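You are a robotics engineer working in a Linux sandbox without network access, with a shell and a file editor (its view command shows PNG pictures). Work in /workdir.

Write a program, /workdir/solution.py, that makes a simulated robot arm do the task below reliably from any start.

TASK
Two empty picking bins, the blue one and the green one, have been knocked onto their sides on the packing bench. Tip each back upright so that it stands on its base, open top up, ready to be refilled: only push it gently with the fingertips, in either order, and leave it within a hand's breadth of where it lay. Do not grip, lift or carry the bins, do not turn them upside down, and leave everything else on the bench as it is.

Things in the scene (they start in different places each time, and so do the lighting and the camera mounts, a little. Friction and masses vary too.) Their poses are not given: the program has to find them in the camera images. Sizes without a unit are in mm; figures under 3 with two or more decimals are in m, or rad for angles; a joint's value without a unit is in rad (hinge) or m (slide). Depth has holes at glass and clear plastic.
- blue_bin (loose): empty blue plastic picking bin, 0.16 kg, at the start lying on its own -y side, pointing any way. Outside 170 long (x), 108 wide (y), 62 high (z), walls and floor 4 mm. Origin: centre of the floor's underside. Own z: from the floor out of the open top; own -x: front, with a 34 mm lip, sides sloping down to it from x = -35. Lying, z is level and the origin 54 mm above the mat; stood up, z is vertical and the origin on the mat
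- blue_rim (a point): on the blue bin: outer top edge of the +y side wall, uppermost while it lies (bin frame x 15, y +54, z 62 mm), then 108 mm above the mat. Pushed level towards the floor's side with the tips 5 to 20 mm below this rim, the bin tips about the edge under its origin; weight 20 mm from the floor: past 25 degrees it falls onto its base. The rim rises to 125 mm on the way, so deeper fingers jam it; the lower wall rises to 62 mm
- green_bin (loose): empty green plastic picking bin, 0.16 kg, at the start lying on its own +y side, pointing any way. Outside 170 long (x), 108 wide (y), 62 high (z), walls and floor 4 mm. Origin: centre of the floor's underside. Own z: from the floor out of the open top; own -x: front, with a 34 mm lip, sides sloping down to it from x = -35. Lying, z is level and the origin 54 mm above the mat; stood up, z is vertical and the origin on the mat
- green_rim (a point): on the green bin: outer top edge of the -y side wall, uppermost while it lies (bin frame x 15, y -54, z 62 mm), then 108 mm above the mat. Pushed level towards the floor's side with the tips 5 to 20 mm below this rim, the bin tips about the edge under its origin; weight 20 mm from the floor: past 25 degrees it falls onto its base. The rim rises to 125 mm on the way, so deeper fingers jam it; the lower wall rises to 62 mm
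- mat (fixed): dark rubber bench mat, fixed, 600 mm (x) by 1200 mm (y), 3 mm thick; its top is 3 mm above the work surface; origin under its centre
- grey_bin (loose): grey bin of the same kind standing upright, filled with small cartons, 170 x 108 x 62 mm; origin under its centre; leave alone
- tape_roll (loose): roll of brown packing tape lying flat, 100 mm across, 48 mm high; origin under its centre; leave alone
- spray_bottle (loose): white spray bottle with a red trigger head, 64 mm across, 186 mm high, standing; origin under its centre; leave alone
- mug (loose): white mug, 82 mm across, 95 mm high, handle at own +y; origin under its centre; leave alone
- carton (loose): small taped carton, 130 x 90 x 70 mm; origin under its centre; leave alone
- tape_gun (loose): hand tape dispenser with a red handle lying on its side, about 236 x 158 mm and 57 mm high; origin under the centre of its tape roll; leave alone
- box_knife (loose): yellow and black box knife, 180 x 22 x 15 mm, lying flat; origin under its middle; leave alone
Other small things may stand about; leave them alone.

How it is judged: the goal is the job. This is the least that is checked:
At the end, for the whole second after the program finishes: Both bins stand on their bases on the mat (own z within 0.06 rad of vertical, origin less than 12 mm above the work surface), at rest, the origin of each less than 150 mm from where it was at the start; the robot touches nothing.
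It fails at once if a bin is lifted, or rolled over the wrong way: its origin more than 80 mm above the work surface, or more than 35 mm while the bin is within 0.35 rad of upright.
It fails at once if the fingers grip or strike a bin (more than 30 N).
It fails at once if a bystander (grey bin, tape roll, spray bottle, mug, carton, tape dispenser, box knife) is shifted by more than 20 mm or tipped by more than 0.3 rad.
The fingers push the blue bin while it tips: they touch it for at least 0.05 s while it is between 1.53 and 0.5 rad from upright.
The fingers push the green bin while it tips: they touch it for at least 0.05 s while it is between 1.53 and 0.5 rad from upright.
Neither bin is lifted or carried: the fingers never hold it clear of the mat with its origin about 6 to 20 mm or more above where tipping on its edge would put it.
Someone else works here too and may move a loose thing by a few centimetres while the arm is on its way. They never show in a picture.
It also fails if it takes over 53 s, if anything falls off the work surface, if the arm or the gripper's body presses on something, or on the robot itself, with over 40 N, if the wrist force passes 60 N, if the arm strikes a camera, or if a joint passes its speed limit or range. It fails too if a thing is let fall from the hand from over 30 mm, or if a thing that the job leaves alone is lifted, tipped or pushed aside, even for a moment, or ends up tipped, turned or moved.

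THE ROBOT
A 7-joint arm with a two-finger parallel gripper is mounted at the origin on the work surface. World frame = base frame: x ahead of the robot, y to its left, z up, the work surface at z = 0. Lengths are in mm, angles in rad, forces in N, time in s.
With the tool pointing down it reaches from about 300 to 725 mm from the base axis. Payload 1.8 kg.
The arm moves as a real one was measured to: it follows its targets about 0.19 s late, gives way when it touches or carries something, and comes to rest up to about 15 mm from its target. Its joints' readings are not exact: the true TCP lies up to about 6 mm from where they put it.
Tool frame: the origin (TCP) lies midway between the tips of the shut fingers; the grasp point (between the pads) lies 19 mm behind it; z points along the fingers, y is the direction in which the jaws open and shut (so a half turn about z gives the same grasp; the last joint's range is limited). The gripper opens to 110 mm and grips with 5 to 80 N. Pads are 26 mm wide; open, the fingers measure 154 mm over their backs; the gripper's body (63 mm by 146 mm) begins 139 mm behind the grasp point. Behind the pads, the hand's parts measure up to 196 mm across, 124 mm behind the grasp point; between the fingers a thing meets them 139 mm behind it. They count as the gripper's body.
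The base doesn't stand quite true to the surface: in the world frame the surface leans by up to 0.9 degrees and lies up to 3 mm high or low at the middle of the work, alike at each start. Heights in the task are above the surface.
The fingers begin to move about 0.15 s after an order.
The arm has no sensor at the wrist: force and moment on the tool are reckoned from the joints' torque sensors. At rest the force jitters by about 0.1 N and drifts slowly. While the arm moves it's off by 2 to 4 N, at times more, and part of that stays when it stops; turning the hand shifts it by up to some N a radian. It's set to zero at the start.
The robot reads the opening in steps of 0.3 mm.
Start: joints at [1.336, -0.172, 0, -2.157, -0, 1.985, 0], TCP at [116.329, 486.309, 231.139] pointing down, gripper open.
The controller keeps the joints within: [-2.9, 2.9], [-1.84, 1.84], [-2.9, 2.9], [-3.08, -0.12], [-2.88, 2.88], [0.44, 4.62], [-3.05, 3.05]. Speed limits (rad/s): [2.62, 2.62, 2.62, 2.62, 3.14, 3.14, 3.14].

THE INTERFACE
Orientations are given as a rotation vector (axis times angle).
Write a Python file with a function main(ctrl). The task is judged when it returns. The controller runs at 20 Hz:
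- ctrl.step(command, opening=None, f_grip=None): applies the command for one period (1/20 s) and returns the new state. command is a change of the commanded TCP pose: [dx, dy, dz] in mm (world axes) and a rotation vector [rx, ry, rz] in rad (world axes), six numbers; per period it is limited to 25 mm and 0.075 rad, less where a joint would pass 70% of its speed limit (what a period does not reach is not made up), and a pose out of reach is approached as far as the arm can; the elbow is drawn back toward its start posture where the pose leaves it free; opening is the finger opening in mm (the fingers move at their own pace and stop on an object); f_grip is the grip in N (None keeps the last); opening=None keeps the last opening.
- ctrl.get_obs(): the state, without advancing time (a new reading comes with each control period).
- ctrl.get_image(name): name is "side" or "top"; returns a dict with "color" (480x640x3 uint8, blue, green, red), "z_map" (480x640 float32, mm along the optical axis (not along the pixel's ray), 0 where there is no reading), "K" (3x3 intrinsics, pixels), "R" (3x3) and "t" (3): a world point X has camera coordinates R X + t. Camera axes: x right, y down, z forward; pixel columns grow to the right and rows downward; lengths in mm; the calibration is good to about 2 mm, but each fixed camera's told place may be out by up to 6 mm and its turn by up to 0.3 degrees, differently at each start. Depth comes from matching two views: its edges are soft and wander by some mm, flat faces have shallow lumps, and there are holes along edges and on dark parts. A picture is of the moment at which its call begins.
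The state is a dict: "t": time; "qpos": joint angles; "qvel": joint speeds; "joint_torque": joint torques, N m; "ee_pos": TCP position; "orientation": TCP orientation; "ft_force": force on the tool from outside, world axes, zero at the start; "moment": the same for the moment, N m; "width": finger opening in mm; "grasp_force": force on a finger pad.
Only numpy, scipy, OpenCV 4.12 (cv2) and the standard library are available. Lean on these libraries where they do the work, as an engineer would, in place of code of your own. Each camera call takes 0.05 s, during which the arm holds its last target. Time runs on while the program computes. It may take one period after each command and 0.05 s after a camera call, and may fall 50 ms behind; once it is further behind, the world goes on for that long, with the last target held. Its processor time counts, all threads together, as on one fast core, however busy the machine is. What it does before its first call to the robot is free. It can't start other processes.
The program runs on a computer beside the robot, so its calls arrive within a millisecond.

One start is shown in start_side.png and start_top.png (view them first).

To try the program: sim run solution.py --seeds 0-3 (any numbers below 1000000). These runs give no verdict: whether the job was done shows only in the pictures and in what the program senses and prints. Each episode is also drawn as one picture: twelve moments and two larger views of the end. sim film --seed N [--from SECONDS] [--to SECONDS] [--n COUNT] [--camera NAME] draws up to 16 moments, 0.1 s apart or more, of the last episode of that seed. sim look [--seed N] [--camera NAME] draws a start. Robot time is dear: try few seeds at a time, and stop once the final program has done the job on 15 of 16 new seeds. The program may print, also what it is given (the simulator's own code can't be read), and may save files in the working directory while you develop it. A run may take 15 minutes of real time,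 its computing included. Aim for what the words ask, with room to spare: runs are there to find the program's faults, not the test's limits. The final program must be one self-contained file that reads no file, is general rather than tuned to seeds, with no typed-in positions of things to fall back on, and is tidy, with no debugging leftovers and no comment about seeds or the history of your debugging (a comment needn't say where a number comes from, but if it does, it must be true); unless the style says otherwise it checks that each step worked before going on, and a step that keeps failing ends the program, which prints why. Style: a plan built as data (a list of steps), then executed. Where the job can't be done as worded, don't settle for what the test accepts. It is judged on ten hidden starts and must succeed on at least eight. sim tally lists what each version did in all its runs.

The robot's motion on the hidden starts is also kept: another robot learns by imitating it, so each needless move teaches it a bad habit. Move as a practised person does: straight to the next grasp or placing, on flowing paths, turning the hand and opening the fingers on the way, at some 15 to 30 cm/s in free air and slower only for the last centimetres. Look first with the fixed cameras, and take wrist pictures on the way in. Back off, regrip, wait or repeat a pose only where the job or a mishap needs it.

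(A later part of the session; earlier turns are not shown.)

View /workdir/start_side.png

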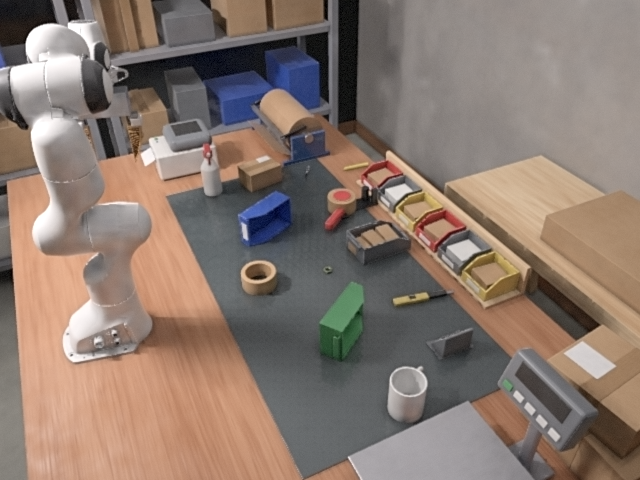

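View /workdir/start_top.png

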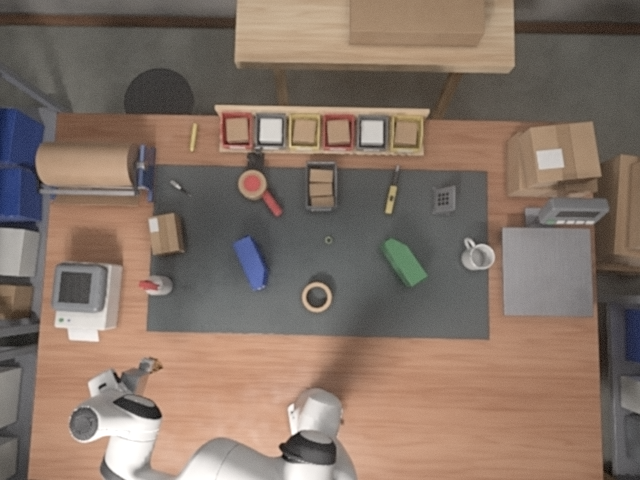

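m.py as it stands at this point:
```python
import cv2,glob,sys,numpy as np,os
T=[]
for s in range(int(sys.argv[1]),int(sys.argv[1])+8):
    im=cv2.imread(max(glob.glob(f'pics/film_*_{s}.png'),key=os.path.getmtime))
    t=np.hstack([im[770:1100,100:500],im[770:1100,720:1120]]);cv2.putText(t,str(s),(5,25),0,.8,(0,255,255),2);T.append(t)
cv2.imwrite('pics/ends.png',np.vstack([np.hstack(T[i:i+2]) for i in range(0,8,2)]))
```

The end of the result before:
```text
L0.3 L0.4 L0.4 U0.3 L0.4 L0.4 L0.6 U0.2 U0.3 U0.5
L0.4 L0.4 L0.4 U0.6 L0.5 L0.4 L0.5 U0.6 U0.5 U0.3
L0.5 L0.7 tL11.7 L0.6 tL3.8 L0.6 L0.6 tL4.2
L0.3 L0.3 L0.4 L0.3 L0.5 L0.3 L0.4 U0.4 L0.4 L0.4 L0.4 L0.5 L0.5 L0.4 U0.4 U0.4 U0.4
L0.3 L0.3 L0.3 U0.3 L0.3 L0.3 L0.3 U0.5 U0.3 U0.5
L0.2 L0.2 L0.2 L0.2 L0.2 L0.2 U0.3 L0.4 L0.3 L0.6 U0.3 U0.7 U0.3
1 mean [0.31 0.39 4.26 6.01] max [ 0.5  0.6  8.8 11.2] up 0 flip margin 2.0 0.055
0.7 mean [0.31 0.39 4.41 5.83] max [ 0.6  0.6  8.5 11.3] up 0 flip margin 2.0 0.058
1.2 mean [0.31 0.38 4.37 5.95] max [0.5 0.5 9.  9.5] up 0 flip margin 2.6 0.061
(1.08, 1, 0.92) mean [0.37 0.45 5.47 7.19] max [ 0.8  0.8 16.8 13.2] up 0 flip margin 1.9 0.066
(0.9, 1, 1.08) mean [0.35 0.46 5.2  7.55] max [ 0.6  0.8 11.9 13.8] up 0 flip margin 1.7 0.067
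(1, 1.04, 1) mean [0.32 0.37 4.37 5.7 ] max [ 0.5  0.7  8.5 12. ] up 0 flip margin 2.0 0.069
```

```bash
cd /workdir; (sim run solution.py --seeds 106; sim run solution.py --seeds 200-215) | grep -v -e drawn -e printed: | sed 's/peaks (.*limit)://'; sim tally; python3 m.py 200; mv pics/ends.png pics/ends0.png; python3 m.py 208
```

View /workdir/pics/ends0.png

View /workdir/pics/ends.png

```text
seed 106: ran (12.05 s)
   {'wrist_N': 1.98, 'joint_speed': 0.25}
    Both bins stand on their bases.
1 run
seed 200: ran (10.65 s)
   {'wrist_N': 1.94, 'joint_speed': 0.38}
    Both bins stand on their bases.
seed 201: ran (11.2 s)
   {'wrist_N': 1.98, 'joint_speed': 0.28}
    Both bins stand on their bases.
seed 202: ran (11.85 s)
   {'wrist_N': 1.99, 'joint_speed': 0.33}
    Both bins stand on their bases.
seed 203: ran (10.4 s)
   {'wrist_N': 1.99, 'joint_speed': 0.46}; upsets: ['blue_bin was moved 23 mm at 1.8 s']
    Both bins stand on their bases.
seed 204: ran (10.9 s)
   {'wrist_N': 2.0, 'joint_speed': 0.2}
    Both bins stand on their bases.
seed 205: ran (11.2 s)
   {'wrist_N': 2.02, 'joint_speed': 0.22}; upsets: ['blue_bin was moved 21 mm at 1.6 s']
    Both bins stand on their bases.
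seed 206: ran (11.55 s)
   {'wrist_N': 1.84, 'joint_speed': 0.22}; upsets: ['blue_bin was moved 22 mm at 1.9 s']
    Both bins stand on their bases.
seed 207: ran (11.45 s)
   {'wrist_N': 2.01, 'joint_speed': 0.29}; upsets: ['blue_bin was moved 16 mm at 1.1 s']
    Both bins stand on their bases.
seed 208: ran (11.9 s)
   {'wrist_N': 1.88, 'joint_speed': 0.25}
    Both bins stand on their bases.
seed 209: ran (10.3 s)
   {'wrist_N': 1.8, 'joint_speed': 0.23}
    Both bins stand on their bases.
seed 210: ran (11.5 s)
   {'wrist_N': 1.98, 'joint_speed': 0.24}; upsets: ['blue_bin was moved 23 mm at 6.2 s']
    Both bins stand on their bases.
seed 211: ran (11.5 s)
   {'wrist_N': 1.9, 'joint_speed': 0.28}; upsets: ['blue_bin was moved 22 mm at 6.1 s']
    Both bins stand on their bases.
seed 212: ran (10.75 s)
   {'wrist_N': 1.92, 'joint_speed': 0.39}
    Both bins stand on their bases.
seed 213: ran (11.75 s)
   {'wrist_N': 1.87, 'joint_speed': 0.3}
    Both bins stand on their bases.
seed 214: ran (11.55 s)
   {'wrist_N': 2.0, 'joint_speed': 0.27}; upsets: ['blue_bin was moved 24 mm at 1.5 s']
    Both bins stand on their bases.
seed 215: ran (11.0 s)
   {'wrist_N': 1.98, 'joint_speed': 0.28}; upsets: ['blue_bin was moved 25 mm at 1.5 s']
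    Both bins stand on their bases.
16 run
version 1, grab.py: 20 runs, on seeds 0-7,10-21; peak wrist force 0 N, highest fall 0 mm, largest shift of a thing to be left alone 0 mm
version 2, dev.py: 2 runs, on seeds 0-1; peak wrist force 2 N, highest fall 15 mm, largest shift of a thing to be left alone 0 mm
version 3, dev.py: 4 runs, on seeds 1-4; peak wrist force 3 N, highest fall 16 mm, largest shift of a thing to be left alone 0 mm
version 4, fault.py: 1 runs, on seeds 1; peak wrist force 24 N, highest fall 14 mm, largest shift of a thing to be left alone 0 mm
version 5, solution.py: 8 runs, on seeds 100-107; peak wrist force 5 N, highest fall 16 mm, largest shift of a thing to be left alone 0 mm
version 6, dev.py: 1 runs, on seeds 106; peak wrist force 5 N, highest fall 0 mm, largest shift of a thing to be left alone 0 mm
version 7, solution.py as it stands: 17 runs, on seeds 106,200-215; peak wrist force 2 N, highest fall 16 mm, largest shift of a thing to be left alone 0 mm
```

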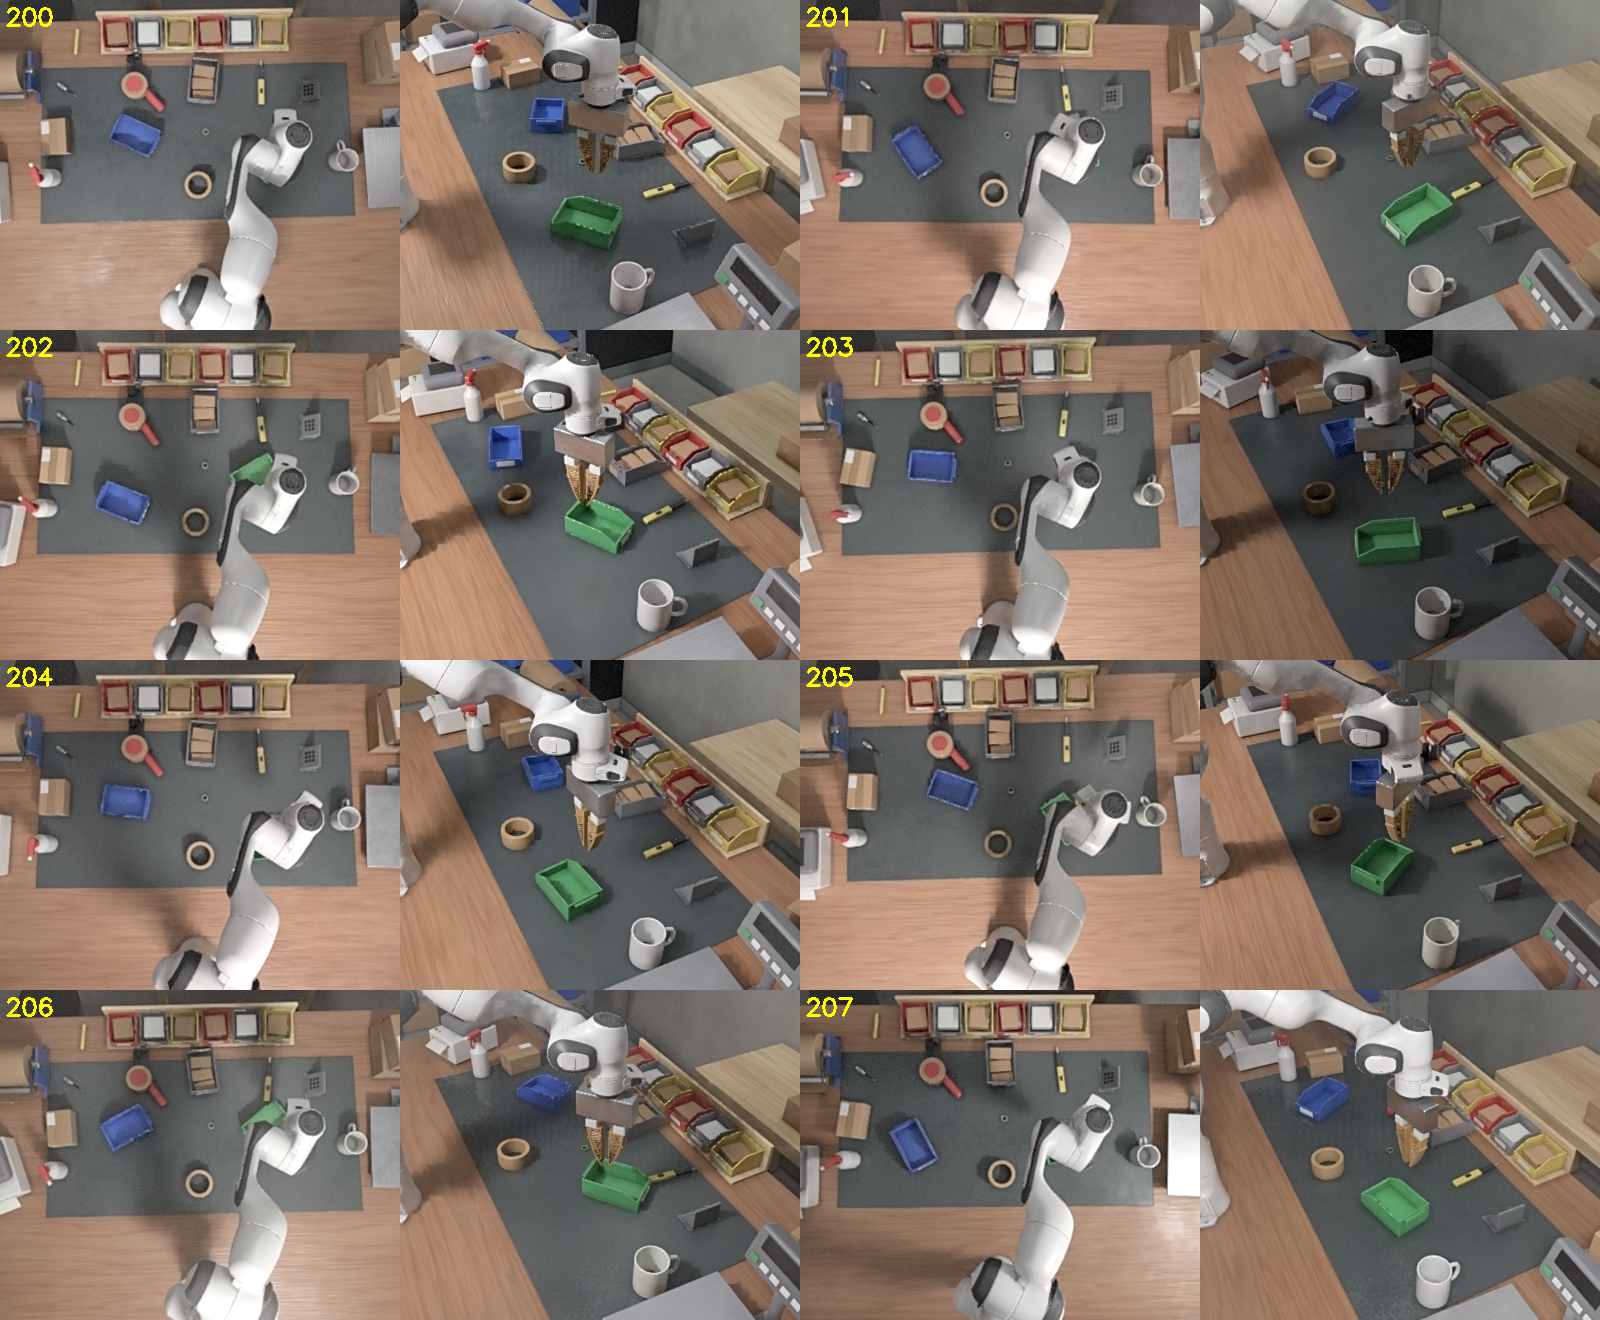

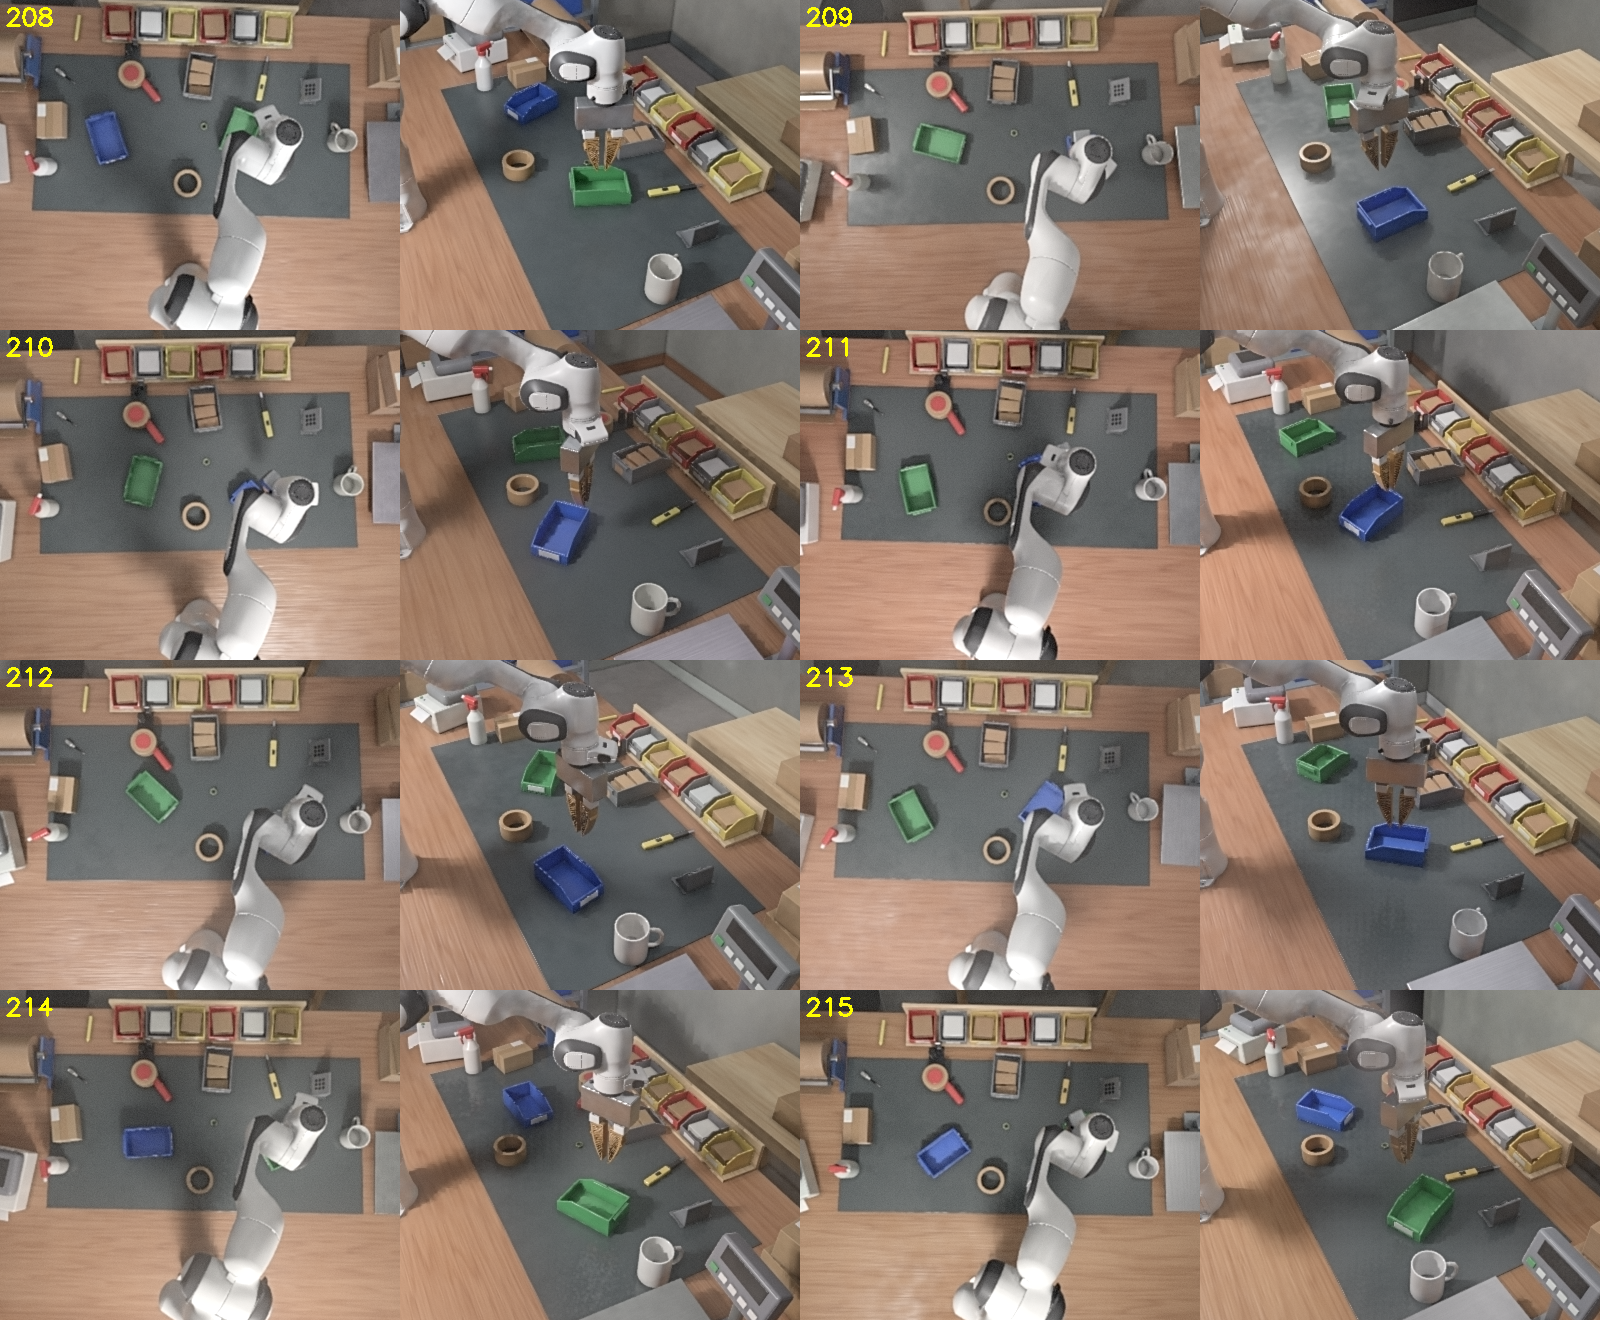

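```bash
cd /workdir; rm -rf an.py dev.py devtail.py ed.py fault.py grab.py m.py off.py p.py v.py data __pycache__; cat solution.py; ls
```

```text
"""Tip two picking bins from their sides back onto their bases with the fingertips.

Each bin is found by fitting its known shape to its coloured outline in the fixed
cameras. The fingers come down in front of its open side and push the upper rim along
the arc it describes, until the bin is past its balance point and settles on its base.
Units: mm, rad, s, N.
"""
from collections import deque, namedtuple
from dataclasses import dataclass, field

import cv2
import numpy as np
from scipy.optimize import least_squares
from scipy.spatial.transform import Rotation

# Scene
MAT_TOP = 3.0
BIN_WIDTH, BIN_HEIGHT = 108.0, 62.0
BIN_PROFILE = np.array([(-85, 0), (85, 0), (85, 62), (-35, 62), (-85, 34)], float)  # own x, z
UP = np.array([0.0, 0.0, 1.0])

# Vision
CAMERAS = ("side", "top")
ANGLES = np.linspace(0, 2 * np.pi, 48, endpoint=False)
DIRECTIONS = np.array([np.cos(ANGLES), np.sin(ANGLES)])
CHROMA_MARGIN = 5       # above the tint that the light gives the bench
MIN_BLOB = 25           # pixels
WORK_RADII = (250.0, 800.0)
EDGE_BLUR = 1.3         # pixels by which an outline may be too small or large all round
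MAX_MISFIT = 2.0        # median outline error, pixels
TALL_HEIGHTS = (130.0, 205.0)
MOVED_SHIFT, MOVED_TURN = 8.0, 0.12

# Motion
PERIOD, ARM_LAG = 0.05, 0.19
MAX_STEP, MAX_TURN_STEP = 24.0, 0.072
BLEND_PERIODS = 6
ERROR_GAIN, TRIM_GAIN, MAX_TRIM = 0.3, 1.5, 20.0
TRAVEL_SPEED, LOWER_SPEED, PUSH_SPEED = 250.0, 110.0, 60.0
TURN_SPEED = 1.1
WRIST_RANGE = 2.7
FORCE_LIMIT = 10.0
FORCE_DRIFT_TIME = 0.8
HEADROOM, CORRIDOR = 40.0, 120.0

# The push
FINGER_GAP = 20.0
FINGER_HALF_WIDTH = 13.0
PUSH_X = 12.0           # along the bin: on the straight part of the rim, near the weight
TIP_DEPTH = 14.0        # fingertips below the rim
STAND_OFF = 28.0        # gap between fingers and rim on the way down
MIN_GAP = 14.0
CLEAR_HEIGHT = MAT_TOP + BIN_WIDTH + HEADROOM
PUSH_TILTS = np.radians(np.arange(0, 36, 5))
HAND_BREADTH = 100.0
MAX_TRIES = 3


class StepFailed(Exception):
    """A step did not have the effect it should."""


# ---------------------------------------------------------------- bin geometry

@dataclass
class Bin:
    """A pose is (x, y, yaw): the middle of the edge the bin tips about, and its own +x."""
    name: str
    channel: int        # its colour's index in a BGR picture
    upper_side: int     # sign of the own y that is uppermost while it lies
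    pose: np.ndarray = None
    first_pose: np.ndarray = None
    upright: bool = False
    camera_bias: dict = field(default_factory=dict)

    def to_world(self, points, pose):
        """World coordinates of points given as (along the bin, along the push, up)."""
        along = np.array([np.cos(pose[2]), np.sin(pose[2]), 0.0])
        push = self.upper_side * np.array([-along[1], along[0], 0.0])
        return np.asarray(points) @ [along, push, UP] + [pose[0], pose[1], MAT_TOP]

    def corners(self, pose, upright):
        return self.to_world([(x, y, z) if upright else (x, -z, y)
                              for x, z in BIN_PROFILE for y in (0.0, BIN_WIDTH)], pose)

    def push_point(self, tilt, gap=0.0):
        """TCP position that puts the fingers `gap` before the rim of the bin tipped by `tilt`."""
        ahead = BIN_WIDTH * np.sin(tilt) - BIN_HEIGHT * np.cos(tilt)
        height = BIN_WIDTH * np.cos(tilt) + BIN_HEIGHT * np.sin(tilt)
        return self.to_world((PUSH_X, ahead - FINGER_HALF_WIDTH - gap, height - TIP_DEPTH),
                             self.pose)


def wrap(angle):
    return (angle + np.pi) % (2 * np.pi) - np.pi


def at_height(point, height):
    return np.array([point[0], point[1], height])


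def limited(vector, length):
    return vector * min(1.0, length / max(np.linalg.norm(vector), 1e-9))


# ---------------------------------------------------------------- vision

Outline = namedtuple("Outline", "image extents centre upright")
Fit = namedtuple("Fit", "cost misfit pose")


def project(image, points):
    pixels = (points @ image["R"].T + image["t"]) @ image["K"].T
    return pixels[:, :2] / pixels[:, 2:]


def back_project(image, pixels):
    rays = np.c_[pixels, np.ones(len(pixels))] @ np.linalg.inv(image["K"]).T
    depth = image["z_map"][pixels[:, 1], pixels[:, 0]]
    return (rays * depth[:, None] - image["t"]) @ image["R"]


def sample_pixels(image, stride):
    """(column, row) of every `stride`-th pixel that has a depth reading."""
    return stride * np.argwhere(image["z_map"][::stride, ::stride].T > 0)


def in_work_area(points, lowest, highest):
    radius = np.hypot(points[:, 0], points[:, 1])
    return ((radius > WORK_RADII[0]) & (radius < WORK_RADII[1])
            & (points[:, 2] > lowest) & (points[:, 2] < highest))


def find_tall_things(image, hand):
    """Points on whatever stands higher than a lying bin, other than the hand itself."""
    points = back_project(image, sample_pixels(image, 2))
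    points = points[in_work_area(points, *TALL_HEIGHTS)]
    return points[np.linalg.norm(points[:, :2] - hand[:2], axis=1) > 150]


def extents(pixels):
    """How far a shape reaches in each direction; fingers across its middle don't alter this."""
    return (pixels @ DIRECTIONS).max(axis=0)


def find_outline(image, bin_):
    """The bin's coloured outline in a picture, or None if it doesn't show."""
    planes = list(cv2.split(image["color"]))
    own = planes.pop(bin_.channel)
    chroma = cv2.subtract(own, cv2.max(*planes))
    samples = sample_pixels(image, 6)
    bench = samples[in_work_area(back_project(image, samples), -20.0, 20.0)]
    threshold = np.percentile(chroma[bench[:, 1], bench[:, 0]], 95) + CHROMA_MARGIN
    mask = (chroma > threshold) & (chroma > cv2.dilate(chroma, np.ones((5, 5))) // 2)
    mask = cv2.morphologyEx(mask.astype(np.uint8), cv2.MORPH_OPEN, np.ones((3, 3)))
    count, labels = cv2.connectedComponents(mask)
    rows, columns = np.nonzero(mask)
    pixels, blob, strength = np.c_[columns, rows], labels[rows, columns], chroma[rows, columns]

    points = back_project(image, pixels)
    plausible = in_work_area(points, 20.0, CLEAR_HEIGHT)
    vivid = strength > threshold + 2 * CHROMA_MARGIN
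    sizes = np.bincount(blob[plausible & vivid], minlength=count)
    if sizes.max() < MIN_BLOB:
        return None
    main_blob = blob == sizes.argmax()
    centre = np.median(points[plausible & main_blob], axis=0)

    # The fingers may cut the bin into several blobs.
    near = plausible & (np.linalg.norm(points - centre, axis=1) < 130)
    keep = main_blob | (np.bincount(blob[near], minlength=count) >= MIN_BLOB)[blob]
    # A shaded face is dim but pure in colour; a reflection in the mat is both dim and pale.
    purity = strength / own[rows, columns]
    keep &= ((strength > 0.35 * np.percentile(strength[main_blob & plausible], 90))
             | (purity > 0.7 * np.median(purity[main_blob & plausible])))
    height = np.percentile(points[plausible & keep, 2], 85) - MAT_TOP
    return Outline(image, extents(pixels[keep]), centre, height < (BIN_WIDTH + BIN_HEIGHT) / 2)


def outline_error(pose, outline, bin_):
    error = extents(project(outline.image, bin_.corners(pose, outline.upright))) - outline.extents
    return error - np.clip(error.mean(), -EDGE_BLUR, EDGE_BLUR)


def fit_pose(outline, bin_, guess):
    """The pose near `guess` that best explains the outline, ignoring hidden corners."""
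    for loss in ("linear", "cauchy"):
        result = least_squares(outline_error, guess, args=(outline, bin_), loss=loss,
                               x_scale=(60, 60, 1), ftol=1e-2, max_nfev=10)
        guess = result.x
    return Fit(result.cost, np.median(np.abs(result.fun)), result.x)


def guess_poses(outline, bin_):
    """The two opposite poses whose outlines have most nearly the shape seen."""
    def centred(yaw):
        middle = bin_.corners((0, 0, yaw), outline.upright).mean(axis=0)
        return np.append((outline.centre - middle)[:2], yaw)

    def shape_error(yaw):
        error = outline_error(centred(yaw), outline, bin_)
        shift = 2 * DIRECTIONS @ error / len(ANGLES)
        return np.abs(error - shift @ DIRECTIONS).sum()

    yaw = min(ANGLES, key=shape_error)
    return centred(yaw), centred(yaw + np.pi)


def observe(arm, bin_):
    """Look at a known bin again and update it. Returns whether it has moved."""
    for camera in CAMERAS:
        outline = find_outline(arm.ctrl.get_image(camera), bin_)
        if outline is None:
            continue
        bias = bin_.camera_bias.get(camera, 0.0)
        fit = fit_pose(outline, bin_, bin_.pose + bias)
        if fit.misfit > MAX_MISFIT:
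            continue
        change = fit.pose - bias - bin_.pose
        moved = np.linalg.norm(change[:2]) > MOVED_SHIFT or abs(change[2]) > MOVED_TURN
        if moved:
            bin_.pose = bin_.pose + change
        bin_.upright = outline.upright
        return moved
    raise StepFailed(f"no camera shows the {bin_.name} bin either lying or standing")


# ---------------------------------------------------------------- motion

class Arm:
    """Streams a blended path with the tool pointing down.

    A lead point (x, y, z, yaw) runs along straight legs; its moving average rounds the
    corners and is what the arm follows, trimmed by the measured tracking error.
    """

    def __init__(self, ctrl):
        self.ctrl = ctrl
        self.state = ctrl.get_obs()
        self.sent_position = np.array(self.state["ee_pos"])
        self.sent_rotation = Rotation.from_rotvec(self.state["orientation"])
        self.lead = np.append(self.sent_position, self.measured_yaw())
        self.recent = deque([self.lead] * BLEND_PERIODS, maxlen=BLEND_PERIODS)
        lag = round(ARM_LAG / PERIOD)
        self.due = deque([self.sent_position] * lag, maxlen=lag)
        self.error, self.trim, self.force_drift = np.zeros((3, 3))
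        self.obstacles = np.empty((0, 3))
        self.clock = self.state["t"]

    def measured_yaw(self):
        tool_x = Rotation.from_rotvec(self.state["orientation"]).apply([1, 0, 0])
        return np.arctan2(tool_x[1], tool_x[0])

    def yaw_for(self, heading, position):
        """Of the two hand yaws in line with `heading`, the one easier on the last joint."""
        here, yaw = self.state["ee_pos"], self.measured_yaw()
        swing = wrap(np.arctan2(position[1], position[0]) - np.arctan2(here[1], here[0]))

        def effort(turn):
            wrist = abs(self.state["qpos"][6] + swing - turn)
            return wrist > WRIST_RANGE, abs(turn) + 0.5 * wrist

        turn = min(wrap(heading - yaw) + np.pi * np.arange(-1, 2), key=effort)
        return self.lead[3] + wrap(yaw - self.lead[3]) + turn

    def tick(self):
        """Advance the path by one period; a period spent on a picture is made up."""
        self.recent.append(self.lead)
        target = np.mean(self.recent, axis=0)
        self.due.append(target[:3])
        now = self.ctrl.get_obs()["t"]
        self.clock = max(self.clock + PERIOD, now)
        if self.clock < now + PERIOD / 2:
            return
        rotation = Rotation.from_euler("xz", [np.pi, target[3]])
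        position = target[:3] + self.trim + ERROR_GAIN * self.error
        shift = limited(position - self.sent_position, MAX_STEP)
        turn = limited((rotation * self.sent_rotation.inv()).as_rotvec(), MAX_TURN_STEP)
        self.state = self.ctrl.step(np.r_[shift, turn], opening=FINGER_GAP)
        self.clock = self.state["t"]
        self.sent_position = self.sent_position + shift
        self.sent_rotation = Rotation.from_rotvec(turn) * self.sent_rotation
        self.error = limited((self.error + self.due[0] - self.state["ee_pos"]) / 2, MAX_TRIM)
        self.trim = limited(self.trim + TRIM_GAIN * PERIOD * self.error, MAX_TRIM)
        self.force_drift += (self.state["ft_force"] - self.force_drift) * PERIOD / FORCE_DRIFT_TIME

    def move(self, points, speed, yaw=None, short_by=0.0):
        """Lead the hand through `points` without stopping; give up if it meets resistance."""
        knots = np.vstack([self.lead[:3], *points])
        reached = np.r_[0, np.cumsum(np.linalg.norm(np.diff(knots, axis=0), axis=1) + 1e-6)]
        length, first_yaw = reached[-1], self.lead[3]
        turn = 0.0 if yaw is None else yaw - first_yaw
        periods = round(max(length / speed, abs(turn) / TURN_SPEED, PERIOD) / PERIOD)
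        for share in np.arange(1, periods + 1) / periods:
            if (1 - share) * length < short_by:
                break
            position = [np.interp(share * length, reached, axis) for axis in knots.T]
            self.lead = np.append(position, first_yaw + share * turn)
            self.tick()
            force = np.linalg.norm(self.state["ft_force"] - self.force_drift)
            if force > FORCE_LIMIT:
                raise StepFailed(f"the fingers met {force:.0f} N of resistance")

    def route(self, goal):
        """The straight way to `goal`, kept high until any tall thing beside it is passed."""
        start = self.lead[:3]
        leg, offsets = (goal - start)[:2], self.obstacles[:, :2] - start[:2]
        shares = np.clip(offsets @ leg / max(leg @ leg, 1.0), 0, 1)
        beside = np.linalg.norm(offsets - np.outer(shares, leg), axis=1) < CORRIDOR
        if np.linalg.norm(leg) < CORRIDOR or beside.sum() < 5:
            return [goal]
        height = self.obstacles[beside, 2].max() + HEADROOM
        first, last = (at_height(start[:2] + share * leg, height)
                       for share in (shares[beside].min(), shares[beside].max()))
        return [last, goal] if start[2] > height - HEADROOM / 2 else [first, last, goal]

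    def halt(self):
        """Drop the rest of the path and stay where the hand is."""
        self.lead = np.append(self.state["ee_pos"], self.recent[0][3])
        self.recent.extend([self.lead] * BLEND_PERIODS)
        self.due.extend([self.lead[:3]] * self.due.maxlen)
        self.run_out()
        self.force_drift = np.array(self.state["ft_force"])

    def run_out(self):
        """Let the hand catch up with the lead point."""
        for _ in range(BLEND_PERIODS + self.due.maxlen):
            self.tick()


# ---------------------------------------------------------------- steps

def locate(arm, *bins):
    """Find the bins in both cameras, and note how far each camera is from their mean."""
    images = {camera: arm.ctrl.get_image(camera) for camera in CAMERAS}
    arm.obstacles = find_tall_things(images["top"], arm.state["ee_pos"])
    for bin_ in bins:
        outlines = {camera: outline for camera, image in images.items()
                    if (outline := find_outline(image, bin_))}
        if not outlines:
            raise StepFailed(f"the {bin_.name} bin is not in sight")
        clearest = outlines.get("top") or outlines["side"]
        options = [{camera: fit_pose(outline, bin_, guess) for camera, outline in outlines.items()}
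                   for guess in guess_poses(clearest, bin_)]
        fits = min(options, key=lambda option: sum(fit.cost for fit in option.values()))
        poses = {camera: fit.pose for camera, fit in fits.items() if fit.misfit <= MAX_MISFIT}
        if not poses:
            raise StepFailed(f"the {bin_.name} thing in sight has not the shape of a bin")
        bin_.pose = bin_.first_pose = np.mean(list(poses.values()), axis=0)
        bin_.upright = clearest.upright
        bin_.camera_bias = {camera: pose - bin_.pose for camera, pose in poses.items()}


def reach(arm, bin_):
    """Travel to above the bin's open side, looking on the way in case it has been moved."""
    if arm.lead[2] < CLEAR_HEIGHT - 1:
        arm.move([at_height(arm.lead, CLEAR_HEIGHT)], LOWER_SPEED)
    for short_by in (80.0, 0.0, 0.0):
        above = at_height(bin_.push_point(0, STAND_OFF), CLEAR_HEIGHT)
        yaw = arm.yaw_for(bin_.pose[2] + np.pi / 2, above)
        arm.move(arm.route(above), TRAVEL_SPEED, yaw, short_by)
        moved = observe(arm, bin_)
        if not moved and not short_by:
            return
    raise StepFailed(f"the {bin_.name} bin keeps moving")


def lower(arm, bin_):
    """Bring the fingertips down in front of the rim; follow a moved bin if there is room."""
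    arm.move([bin_.push_point(0, STAND_OFF)], LOWER_SPEED)
    if observe(arm, bin_):
        contact = bin_.push_point(0)
        gap = (arm.lead[:3] - contact) @ (bin_.push_point(0, 1.0) - contact)
        if gap < MIN_GAP:
            raise StepFailed(f"the {bin_.name} bin was moved under the fingers")
        arm.move([bin_.push_point(0, min(gap, STAND_OFF))], LOWER_SPEED,
                 arm.yaw_for(bin_.pose[2] + np.pi / 2, contact))


def push(arm, bin_):
    """Follow the rim past the balance point, lift the hand away, and see that the bin stands."""
    arm.move([bin_.push_point(tilt) for tilt in PUSH_TILTS], PUSH_SPEED)
    arm.move([at_height(arm.lead, CLEAR_HEIGHT)], LOWER_SPEED)
    observe(arm, bin_)
    if not bin_.upright:
        raise StepFailed(f"the {bin_.name} bin is still on its side")


def confirm(arm, *bins):
    """Come to rest clear of the bins and see that each stands near where it lay."""
    arm.move([at_height(arm.lead, CLEAR_HEIGHT)], LOWER_SPEED)
    arm.run_out()
    for bin_ in bins:
        observe(arm, bin_)
        if not bin_.upright:
            raise StepFailed(f"the {bin_.name} bin does not stand on its base")
        if np.linalg.norm((bin_.pose - bin_.first_pose)[:2]) > HAND_BREADTH:
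            raise StepFailed(f"the {bin_.name} bin is over a hand's breadth from where it lay")


# ---------------------------------------------------------------- plan

# If a step fails, the plan goes on from `rewind` steps before it.
Step = namedtuple("Step", "action bins rewind")
TIPPING = (reach, lower, push)


def tipping_plan(bins, hand):
    """Tip the bin nearer to the hand first."""
    plan = []
    for bin_ in sorted(bins, key=lambda b: np.linalg.norm(b.pose[:2] - hand[:2])):
        plan += [Step(action, [bin_], rewind) for rewind, action in enumerate(TIPPING)]
    return plan + [Step(confirm, bins, 0)]


def execute(arm, plan):
    """Run the steps in order. Returns whether they all worked."""
    failures = [0] * len(plan)
    index = 0
    while index < len(plan):
        step = plan[index]
        needless = step.action in TIPPING and step.bins[0].upright
        try:
            if not needless:
                step.action(arm, *step.bins)
            index += 1
        except StepFailed as reason:
            arm.halt()
            failures[index] += 1
            if failures[index] == MAX_TRIES:
                print(f"Giving up: '{step.action.__name__}' failed {MAX_TRIES} times: {reason}.")
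                return False
            print(f"Trying again after '{step.action.__name__}': {reason}.")
            index -= step.rewind
    return True


def main(ctrl):
    arm = Arm(ctrl)
    bins = [Bin("blue", channel=0, upper_side=+1), Bin("green", channel=1, upper_side=-1)]
    if execute(arm, [Step(locate, bins, 0)]) and execute(arm, tipping_plan(bins, arm.lead)):
        print("Both bins stand on their bases.")
pics
solution.py
start_side.png
start_top.png
```

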